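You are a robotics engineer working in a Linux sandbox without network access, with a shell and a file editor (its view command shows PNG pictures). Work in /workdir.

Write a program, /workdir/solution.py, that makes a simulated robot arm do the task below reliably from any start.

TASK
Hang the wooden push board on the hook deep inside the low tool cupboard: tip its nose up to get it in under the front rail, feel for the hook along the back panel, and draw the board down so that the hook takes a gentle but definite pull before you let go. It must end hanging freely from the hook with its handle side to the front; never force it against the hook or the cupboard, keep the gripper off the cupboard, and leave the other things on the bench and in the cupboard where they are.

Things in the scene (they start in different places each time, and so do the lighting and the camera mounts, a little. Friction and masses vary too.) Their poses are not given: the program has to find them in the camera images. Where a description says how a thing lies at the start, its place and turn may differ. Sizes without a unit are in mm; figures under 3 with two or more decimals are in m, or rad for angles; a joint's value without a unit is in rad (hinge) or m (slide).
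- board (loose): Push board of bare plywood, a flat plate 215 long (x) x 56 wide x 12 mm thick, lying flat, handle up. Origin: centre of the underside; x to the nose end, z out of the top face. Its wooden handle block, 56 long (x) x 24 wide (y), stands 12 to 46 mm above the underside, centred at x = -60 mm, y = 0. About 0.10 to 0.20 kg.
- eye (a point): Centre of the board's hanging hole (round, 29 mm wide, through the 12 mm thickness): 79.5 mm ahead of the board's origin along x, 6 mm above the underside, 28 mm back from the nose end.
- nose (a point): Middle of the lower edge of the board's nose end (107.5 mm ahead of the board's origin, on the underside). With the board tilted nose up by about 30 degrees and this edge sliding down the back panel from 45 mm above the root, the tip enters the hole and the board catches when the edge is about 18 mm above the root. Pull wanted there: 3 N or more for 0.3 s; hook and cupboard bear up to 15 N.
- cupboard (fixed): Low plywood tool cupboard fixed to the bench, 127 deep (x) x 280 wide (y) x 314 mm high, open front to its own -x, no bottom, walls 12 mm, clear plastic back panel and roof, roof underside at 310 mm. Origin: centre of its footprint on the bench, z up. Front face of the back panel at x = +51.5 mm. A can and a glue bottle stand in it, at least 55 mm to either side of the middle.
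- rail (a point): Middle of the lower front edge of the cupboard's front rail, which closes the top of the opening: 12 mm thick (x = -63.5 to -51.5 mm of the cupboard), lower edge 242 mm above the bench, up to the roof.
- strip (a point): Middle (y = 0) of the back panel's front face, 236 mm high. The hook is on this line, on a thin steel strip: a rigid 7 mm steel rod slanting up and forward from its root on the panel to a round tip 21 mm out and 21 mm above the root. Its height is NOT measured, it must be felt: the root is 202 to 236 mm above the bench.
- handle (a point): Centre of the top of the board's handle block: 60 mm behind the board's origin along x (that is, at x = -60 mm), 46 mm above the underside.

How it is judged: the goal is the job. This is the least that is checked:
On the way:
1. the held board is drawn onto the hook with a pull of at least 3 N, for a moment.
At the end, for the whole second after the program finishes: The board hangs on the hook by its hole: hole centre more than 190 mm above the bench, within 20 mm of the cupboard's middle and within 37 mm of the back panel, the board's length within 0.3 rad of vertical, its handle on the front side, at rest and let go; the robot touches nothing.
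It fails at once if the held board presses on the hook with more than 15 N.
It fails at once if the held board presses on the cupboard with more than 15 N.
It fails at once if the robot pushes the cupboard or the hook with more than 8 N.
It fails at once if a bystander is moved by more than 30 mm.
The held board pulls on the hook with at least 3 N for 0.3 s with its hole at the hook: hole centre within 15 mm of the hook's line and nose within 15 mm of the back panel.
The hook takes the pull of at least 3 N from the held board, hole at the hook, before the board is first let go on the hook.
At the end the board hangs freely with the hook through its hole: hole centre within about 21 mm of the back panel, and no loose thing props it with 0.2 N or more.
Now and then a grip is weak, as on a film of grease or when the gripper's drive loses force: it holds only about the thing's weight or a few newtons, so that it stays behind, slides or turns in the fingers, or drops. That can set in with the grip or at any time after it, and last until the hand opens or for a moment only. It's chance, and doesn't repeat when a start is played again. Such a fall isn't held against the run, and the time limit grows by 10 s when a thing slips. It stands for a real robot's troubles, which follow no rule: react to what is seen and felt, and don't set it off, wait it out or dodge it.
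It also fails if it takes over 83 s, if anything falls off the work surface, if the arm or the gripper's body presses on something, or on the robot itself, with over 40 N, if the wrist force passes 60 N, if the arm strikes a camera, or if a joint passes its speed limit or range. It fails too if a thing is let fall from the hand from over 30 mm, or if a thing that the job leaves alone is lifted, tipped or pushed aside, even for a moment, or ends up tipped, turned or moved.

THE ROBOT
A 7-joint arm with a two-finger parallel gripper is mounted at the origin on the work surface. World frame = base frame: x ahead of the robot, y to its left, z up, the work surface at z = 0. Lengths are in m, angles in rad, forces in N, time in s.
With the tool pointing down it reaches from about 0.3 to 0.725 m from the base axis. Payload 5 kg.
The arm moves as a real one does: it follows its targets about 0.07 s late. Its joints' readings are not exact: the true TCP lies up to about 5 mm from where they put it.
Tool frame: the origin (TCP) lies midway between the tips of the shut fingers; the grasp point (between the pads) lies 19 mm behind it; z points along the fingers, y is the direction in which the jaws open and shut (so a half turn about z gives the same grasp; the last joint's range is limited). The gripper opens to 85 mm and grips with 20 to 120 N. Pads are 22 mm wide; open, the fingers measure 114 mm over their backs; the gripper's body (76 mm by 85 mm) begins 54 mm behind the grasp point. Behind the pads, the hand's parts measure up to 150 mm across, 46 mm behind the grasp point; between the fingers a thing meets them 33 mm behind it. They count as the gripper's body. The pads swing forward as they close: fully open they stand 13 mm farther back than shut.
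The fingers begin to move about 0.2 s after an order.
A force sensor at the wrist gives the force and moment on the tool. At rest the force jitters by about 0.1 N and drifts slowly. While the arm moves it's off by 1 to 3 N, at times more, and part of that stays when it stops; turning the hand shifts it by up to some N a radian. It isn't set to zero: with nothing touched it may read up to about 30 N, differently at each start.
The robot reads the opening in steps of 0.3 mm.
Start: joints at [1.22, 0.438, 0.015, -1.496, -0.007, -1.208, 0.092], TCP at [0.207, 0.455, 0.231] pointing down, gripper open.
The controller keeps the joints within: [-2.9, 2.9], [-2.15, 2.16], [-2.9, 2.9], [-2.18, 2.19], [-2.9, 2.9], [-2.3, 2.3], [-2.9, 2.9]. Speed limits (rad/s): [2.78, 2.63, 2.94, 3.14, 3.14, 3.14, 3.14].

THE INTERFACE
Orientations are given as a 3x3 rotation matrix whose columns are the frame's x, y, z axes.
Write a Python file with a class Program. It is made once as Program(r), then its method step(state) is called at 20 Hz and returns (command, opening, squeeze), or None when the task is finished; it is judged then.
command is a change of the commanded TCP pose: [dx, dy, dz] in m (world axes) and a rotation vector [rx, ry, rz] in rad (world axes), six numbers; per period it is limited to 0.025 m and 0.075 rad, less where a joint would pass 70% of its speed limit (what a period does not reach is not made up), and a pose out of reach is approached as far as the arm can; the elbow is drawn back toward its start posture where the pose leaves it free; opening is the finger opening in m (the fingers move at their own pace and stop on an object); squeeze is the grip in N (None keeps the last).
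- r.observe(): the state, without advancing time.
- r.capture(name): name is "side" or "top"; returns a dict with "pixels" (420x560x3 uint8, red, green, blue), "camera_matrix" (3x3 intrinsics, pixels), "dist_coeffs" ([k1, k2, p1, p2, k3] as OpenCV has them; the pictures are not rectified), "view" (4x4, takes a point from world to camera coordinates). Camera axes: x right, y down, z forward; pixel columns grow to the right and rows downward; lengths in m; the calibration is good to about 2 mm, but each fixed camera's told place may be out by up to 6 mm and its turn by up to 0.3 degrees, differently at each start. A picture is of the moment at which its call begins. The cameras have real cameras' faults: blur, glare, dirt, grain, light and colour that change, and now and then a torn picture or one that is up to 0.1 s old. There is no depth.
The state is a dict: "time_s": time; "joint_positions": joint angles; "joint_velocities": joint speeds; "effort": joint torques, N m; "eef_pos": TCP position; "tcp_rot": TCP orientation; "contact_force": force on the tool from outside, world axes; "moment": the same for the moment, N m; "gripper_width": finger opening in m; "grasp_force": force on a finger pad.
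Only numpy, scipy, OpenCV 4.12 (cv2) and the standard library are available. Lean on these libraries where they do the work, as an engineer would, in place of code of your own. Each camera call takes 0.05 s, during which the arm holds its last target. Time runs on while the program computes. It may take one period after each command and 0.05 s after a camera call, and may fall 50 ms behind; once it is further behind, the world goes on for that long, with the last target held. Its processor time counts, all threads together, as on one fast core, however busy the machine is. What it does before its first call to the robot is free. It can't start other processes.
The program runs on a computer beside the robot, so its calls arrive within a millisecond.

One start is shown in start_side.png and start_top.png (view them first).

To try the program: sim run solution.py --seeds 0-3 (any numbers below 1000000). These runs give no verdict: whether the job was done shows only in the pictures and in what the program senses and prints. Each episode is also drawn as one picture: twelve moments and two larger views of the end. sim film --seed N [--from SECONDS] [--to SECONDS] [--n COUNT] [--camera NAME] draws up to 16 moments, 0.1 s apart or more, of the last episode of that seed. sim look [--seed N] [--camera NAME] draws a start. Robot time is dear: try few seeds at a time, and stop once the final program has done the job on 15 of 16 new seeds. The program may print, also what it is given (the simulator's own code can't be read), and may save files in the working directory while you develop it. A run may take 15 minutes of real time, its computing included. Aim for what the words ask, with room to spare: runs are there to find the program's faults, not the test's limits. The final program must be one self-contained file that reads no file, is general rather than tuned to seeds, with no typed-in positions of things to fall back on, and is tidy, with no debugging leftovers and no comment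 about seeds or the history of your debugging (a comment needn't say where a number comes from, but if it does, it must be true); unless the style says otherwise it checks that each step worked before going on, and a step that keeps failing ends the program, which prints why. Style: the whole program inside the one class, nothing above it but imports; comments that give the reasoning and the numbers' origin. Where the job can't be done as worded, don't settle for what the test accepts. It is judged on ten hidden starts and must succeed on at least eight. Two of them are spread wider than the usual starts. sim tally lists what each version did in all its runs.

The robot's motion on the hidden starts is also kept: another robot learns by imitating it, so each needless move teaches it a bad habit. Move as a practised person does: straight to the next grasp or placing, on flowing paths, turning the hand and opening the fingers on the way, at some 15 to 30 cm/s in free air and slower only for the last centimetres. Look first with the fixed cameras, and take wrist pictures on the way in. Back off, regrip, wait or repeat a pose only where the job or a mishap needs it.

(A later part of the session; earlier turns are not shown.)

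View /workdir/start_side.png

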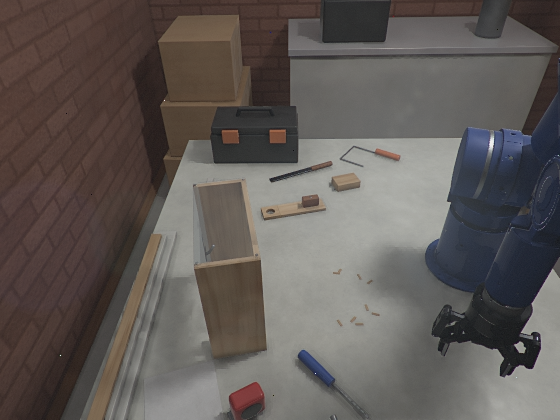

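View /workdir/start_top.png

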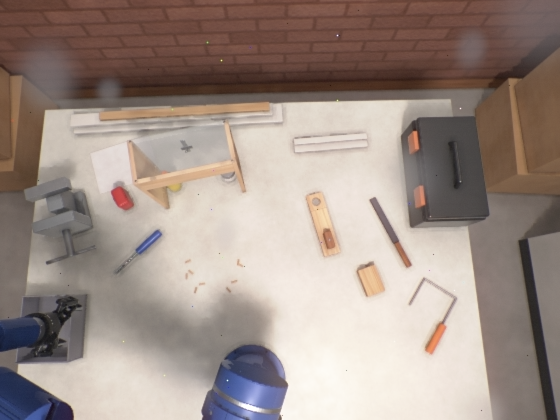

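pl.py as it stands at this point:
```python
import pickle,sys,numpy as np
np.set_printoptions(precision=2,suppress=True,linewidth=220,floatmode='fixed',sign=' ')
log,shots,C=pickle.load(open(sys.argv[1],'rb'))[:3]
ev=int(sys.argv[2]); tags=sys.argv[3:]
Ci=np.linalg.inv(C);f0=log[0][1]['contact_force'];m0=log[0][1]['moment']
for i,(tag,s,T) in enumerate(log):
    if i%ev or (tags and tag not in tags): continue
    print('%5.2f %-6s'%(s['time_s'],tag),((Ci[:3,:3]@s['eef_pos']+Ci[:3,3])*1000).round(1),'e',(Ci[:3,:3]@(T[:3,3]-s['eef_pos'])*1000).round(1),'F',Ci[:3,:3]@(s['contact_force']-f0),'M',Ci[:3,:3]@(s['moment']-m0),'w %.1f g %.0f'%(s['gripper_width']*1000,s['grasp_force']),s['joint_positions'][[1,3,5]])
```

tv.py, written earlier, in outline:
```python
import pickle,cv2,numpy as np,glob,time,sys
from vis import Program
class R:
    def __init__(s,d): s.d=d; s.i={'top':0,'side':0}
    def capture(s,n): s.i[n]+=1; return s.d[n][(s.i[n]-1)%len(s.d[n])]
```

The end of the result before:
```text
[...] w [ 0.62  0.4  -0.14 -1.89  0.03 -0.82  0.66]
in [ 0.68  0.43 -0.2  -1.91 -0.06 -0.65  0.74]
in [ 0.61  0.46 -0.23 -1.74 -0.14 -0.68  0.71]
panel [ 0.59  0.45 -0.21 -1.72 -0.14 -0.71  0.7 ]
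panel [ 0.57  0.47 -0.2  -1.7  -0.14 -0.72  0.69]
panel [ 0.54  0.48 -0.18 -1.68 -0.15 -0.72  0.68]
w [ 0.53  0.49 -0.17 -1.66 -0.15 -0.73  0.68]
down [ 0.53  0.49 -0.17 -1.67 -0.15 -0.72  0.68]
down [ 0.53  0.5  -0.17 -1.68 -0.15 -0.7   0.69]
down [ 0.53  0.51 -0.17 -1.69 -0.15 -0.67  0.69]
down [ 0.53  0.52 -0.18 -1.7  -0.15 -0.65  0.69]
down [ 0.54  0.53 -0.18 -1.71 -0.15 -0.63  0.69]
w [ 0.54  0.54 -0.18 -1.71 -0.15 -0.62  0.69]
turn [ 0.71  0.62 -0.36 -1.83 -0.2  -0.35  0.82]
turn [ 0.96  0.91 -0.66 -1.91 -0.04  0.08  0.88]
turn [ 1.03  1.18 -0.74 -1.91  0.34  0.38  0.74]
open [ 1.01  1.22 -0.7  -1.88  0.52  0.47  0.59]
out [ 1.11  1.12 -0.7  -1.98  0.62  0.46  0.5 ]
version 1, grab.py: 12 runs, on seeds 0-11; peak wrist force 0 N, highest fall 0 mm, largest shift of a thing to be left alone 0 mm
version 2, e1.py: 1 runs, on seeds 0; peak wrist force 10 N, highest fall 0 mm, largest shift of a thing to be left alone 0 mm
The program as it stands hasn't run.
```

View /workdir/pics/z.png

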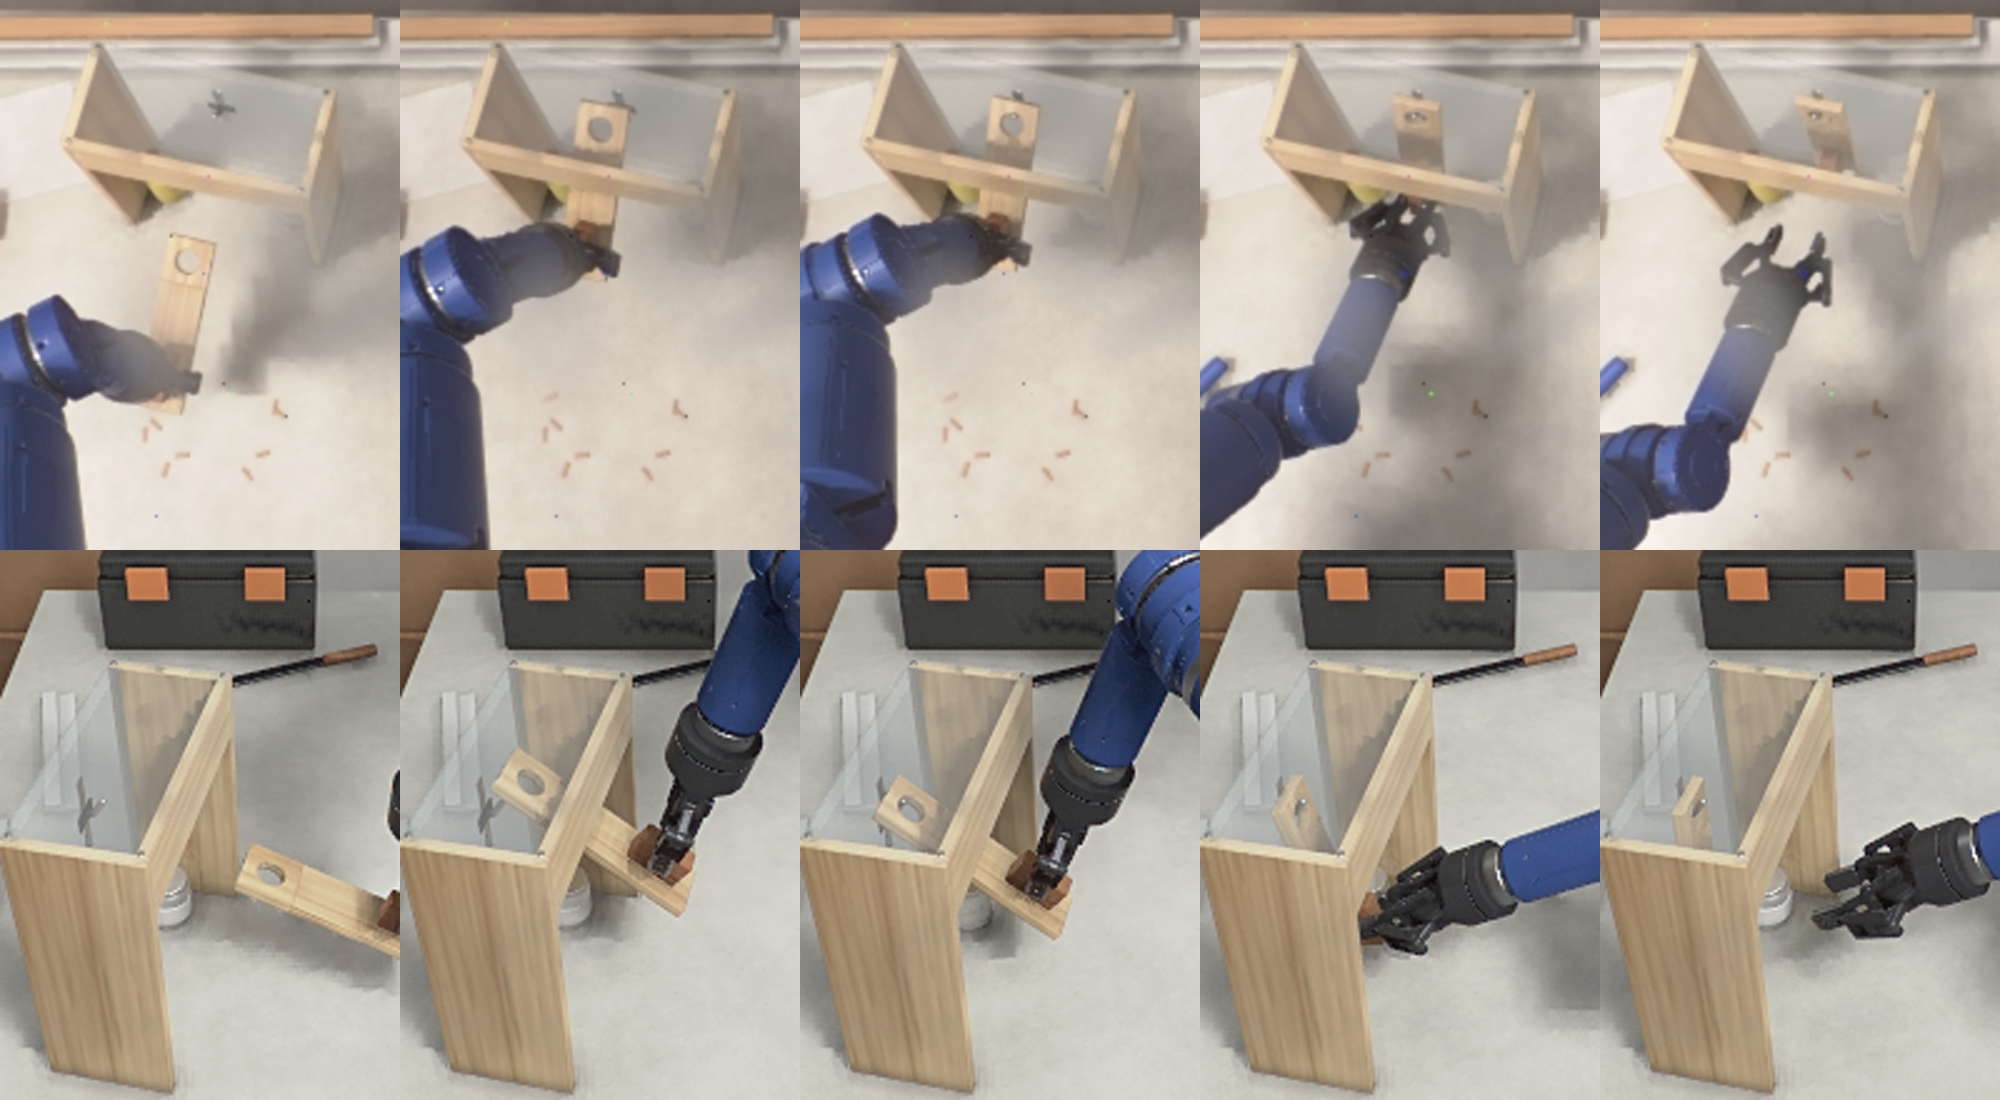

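```bash
cd /workdir; python3 pl.py data/e1.pkl 1 | awk '($1>13.95 && $1<14.5)||($1>19.75&&$1<20.4)'
cat > an.py <<'E'
import pickle,cv2,numpy as np
from scipy.spatial.transform import Rotation as Ro
from tv import *
log,shots,C=pickle.load(open('data/e1.pkl','rb'))
Q=np.array([s['joint_positions'] for _,s,_ in log]);P=np.array([s['eef_pos'] for _,s,_ in log])
Rs=[];R=Ro.identity()
for k,(ax,sg) in enumerate(zip('ZYZYZYZ',(1,1,1,-1,1,-1,1))):
    R=R*Ro.from_euler(ax,sg*Q[:,k]);Rs.append(R.as_matrix())
cols=[np.tile([0,0,1.],(len(Q),1)),Rs[0][:,:,0],Rs[0][:,:,1],Rs[2][:,:,0],Rs[2][:,:,1],Rs[2][:,:,2],Rs[3][:,:,0],Rs[4][:,:,1],Rs[4][:,:,2],Rs[5][:,:,0],Rs[5][:,:,2]]
A=np.stack(cols,-1).reshape(-1,len(cols));x=np.linalg.lstsq(A,P.ravel(),rcond=None)[0];print(x,np.abs(A@x-P.ravel()).max())
from tv import R
p=Program();p.r=R(shots['start'][0]);vs=p.look()
C,sc,sh=p.fit(p.CUPBOARD,vs,lambda x:C@p.pose([x[0],x[1],0],x[2]),[.02,.02,.2],(6,3,2),.004)
G=p.pose([-0.066,0,0.023],0,-0.3,np.pi)
for k in ('front','in','panel','hook','turned'):
    p.r=R(shots[k][0]);vs=p.look()
    for v,s in zip(vs,sh): v['view']=v['view']@p.pose(s)
    B0=shots[k][1]@np.linalg.inv(G)
    for sub in (vs,vs[:1]):
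        B,s,_=p.fit(p.BOARD,sub,lambda x:B0@p.pose([.08+x[0],x[1],x[2]],x[3],x[4])@p.pose([-.08,0,0]),[.008,.005,.005,.01,.03],(6,3,2),0.0005,(p.CUPBOARD,C))
        n=[.1075,0,0];Ci=np.linalg.inv(C)
        print(k,p.apply(Ci@B0,n)*1000,(p.apply(Ci@B,n)-p.apply(Ci@B0,n))*1000,Ro.from_matrix((np.linalg.inv(B0)@B)[:3,:3]).as_rotvec(),s)
E
python3 an.py
```

```text
13.97 panel  [-100.20    0.30  199.20] e [ 0.30 -0.30 -0.60] F [ 0.17 -0.64 -1.10] M [-0.18  0.94  0.32] w 21.9 g 117 [ 0.48 -1.66 -0.73]
14.02 panel  [-99.80   0.30 199.20] e [ 0.30 -0.30 -0.50] F [ 0.46 -0.53 -1.33] M [-0.18  0.94  0.32] w 21.9 g 117 [ 0.48 -1.66 -0.73]
14.07 panel  [-99.40   0.30 199.20] e [ 0.30 -0.30 -0.50] F [ 0.47 -0.28 -1.29] M [-0.18  0.94  0.32] w 21.9 g 117 [ 0.48 -1.66 -0.73]
14.12 panel  [-99.20   0.20 199.10] e [ 0.50 -0.20 -0.50] F [-1.56 -0.61 -1.79] M [-0.19  1.28  0.36] w 21.9 g 117 [ 0.48 -1.66 -0.73]
14.17 w      [-99.00   0.20 198.90] e [ 0.70 -0.20 -0.30] F [-3.50 -0.29 -1.90] M [-0.18  1.49  0.40] w 21.9 g 117 [ 0.48 -1.66 -0.73]
14.22 w      [-98.90   0.10 198.70] e [ 0.60 -0.10 -0.10] F [-5.13 -0.75 -2.28] M [-0.20  1.71  0.39] w 21.9 g 117 [ 0.49 -1.66 -0.73]
14.27 w      [-98.80   0.10 198.60] e [ 0.50 -0.10  0.10] F [-5.74 -1.03 -1.98] M [-0.21  1.69  0.37] w 21.9 g 117 [ 0.49 -1.66 -0.73]
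14.32 w      [-98.80   0.20 198.50] e [ 0.50 -0.20  0.10] F [-5.25 -0.84 -1.57] M [-0.21  1.58  0.33] w 21.9 g 117 [ 0.49 -1.66 -0.73]
14.37 w      [-98.80   0.20 198.50] e [ 0.50 -0.20  0.10] F [-5.22 -0.98 -1.60] M [-0.23  1.57  0.31] w 21.9 g 117 [ 0.49 -1.66 -0.73]
14.42 w      [-98.80   0.20 198.50] e [ 0.50 -0.20  0.10] F [-5.01 -0.86 -1.50] M [-0.22  1.55  0.30] w 21.9 g 117 [ 0.49 -1.66 -0.73]
14.47 w      [-98.80   0.20 198.50] e [ 0.50 -0.20  0.10] F [-4.86 -1.19 -1.48] M [-0.24  1.52  0.29] w 21.9 g 117 [ 0.49 -1.66 -0.73]
19.77 down   [-100.10    0.10  162.50] e [-0.20 -0.10 -1.10] F [ 0.88 -0.56 -1.23] M [-0.17  0.94  0.32] w 21.9 g 117 [ 0.53 -1.71 -0.63]
19.82 down   [-100.10    0.30  162.10] e [-0.10 -0.30 -1.00] F [ 0.66 -0.82 -1.15] M [-0.19  0.93  0.31] w 21.9 g 117 [ 0.54 -1.71 -0.63]
19.87 down   [-100.20    0.40  161.60] e [-0.10 -0.40 -1.00] F [ 0.94 -1.12 -1.25] M [-0.20  0.83  0.29] w 21.9 g 117 [ 0.54 -1.71 -0.63]
19.92 w      [-100.10    0.60  161.30] e [-0.20 -0.60 -1.10] F [ 2.06 -1.12 -0.06] M [-0.22  0.57  0.24] w 21.9 g 117 [ 0.54 -1.71 -0.63]
19.97 w      [-99.90   0.80 161.00] e [-0.30 -0.80 -0.80] F [ 2.87 -1.32  0.72] M [-0.24  0.35  0.21] w 21.9 g 117 [ 0.54 -1.71 -0.63]
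20.02 w      [-99.90   0.80 160.80] e [-0.40 -0.80 -0.60] F [ 2.71 -0.55  0.73] M [-0.20  0.28  0.28] w 21.9 g 117 [ 0.54 -1.71 -0.63]
20.07 w      [-99.80   0.50 160.80] e [-0.50 -0.50 -0.60] F [ 2.59  0.03 -0.05] M [-0.13  0.46  0.42] w 21.9 g 117 [ 0.54 -1.71 -0.63]
20.12 w      [-99.70   0.20 160.90] e [-0.50 -0.20 -0.60] F [ 1.56 -0.24 -0.52] M [-0.15  0.71  0.37] w 21.9 g 117 [ 0.54 -1.71 -0.63]
20.17 w      [-99.80   0.20 160.90] e [-0.50 -0.20 -0.70] F [ 2.70 -0.19 -0.04] M [-0.15  0.50  0.39] w 21.9 g 117 [ 0.54 -1.71 -0.63]
20.22 w      [-99.80   0.20 160.90] e [-0.40 -0.20 -0.60] F [ 3.24 -0.15  0.19] M [-0.15  0.39  0.39] w 21.9 g 117 [ 0.54 -1.71 -0.62]
20.27 w      [-99.80   0.30 160.90] e [-0.40 -0.30 -0.60] F [ 3.55 -0.36  0.12] M [-0.18  0.35  0.33] w 21.9 g 117 [ 0.54 -1.71 -0.62]
20.32 w      [-99.90   0.30 160.90] e [-0.40 -0.30 -0.60] F [ 3.74 -0.67  0.38] M [-0.20  0.32  0.30] w 21.9 g 117 [ 0.54 -1.71 -0.62]
20.37 w      [-99.90   0.30 160.90] e [-0.40 -0.30 -0.70] F [ 3.79 -0.90  0.49] M [-0.21  0.29  0.28] w 21.9 g 117 [ 0.54 -1.71 -0.62]
[ 0.331  -0.      0.0998  0.     -0.0827  0.4201 -0.     -0.0598  0.3407  0.      0.3588] 1.2212453270876722e-15
front [-100.164    -0.0693  180.8188] [-3.671   1.5069 -0.482 ] [-0.     -0.0002 -0.0058] [0.9545 0.9651]
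front [-100.164    -0.0693  180.8188] [-4.0609  1.7175 -1.6787] [ 0.      0.0096 -0.0054] [0.9545]
in [ 31.5484   1.2377 284.544 ] [-3.8783  2.4286 -3.2699] [ 0.      0.0091 -0.0066] [0.8481 0.9512]
in [ 31.5484   1.2377 284.544 ] [-4.4477  2.3175 -2.9944] [ 0.      0.0094 -0.0064] [0.8481]
panel [ 55.2892   0.4817 281.6607] [-3.5947  1.6912 -0.0042] [-0.     -0.0068 -0.01  ] [0.8987 0.9649]
panel [ 55.2892   0.4817 281.6607] [-3.1382  2.4553 -3.0086] [ 0.      0.0012 -0.0093] [0.8861]
hook [ 53.7709  -0.1042 244.6211] [-3.6499  1.8595 -0.7269] [-0.     -0.0039 -0.0084] [0.8734 0.9344]
hook [ 53.7709  -0.1042 244.6211] [-3.6554  2.304  -2.9035] [ 0.      0.0021 -0.0083] [0.8734]
turned [ 53.0891   0.8196 254.3789] [-1.845   1.1396 -4.2242] [-0.     -0.0105 -0.0058] [0.8947 0.9118]
turned [ 53.0891   0.8196 254.3789] [-1.6662  0.9486 -2.1983] [-0.     -0.0076 -0.0046] [0.8929]
```

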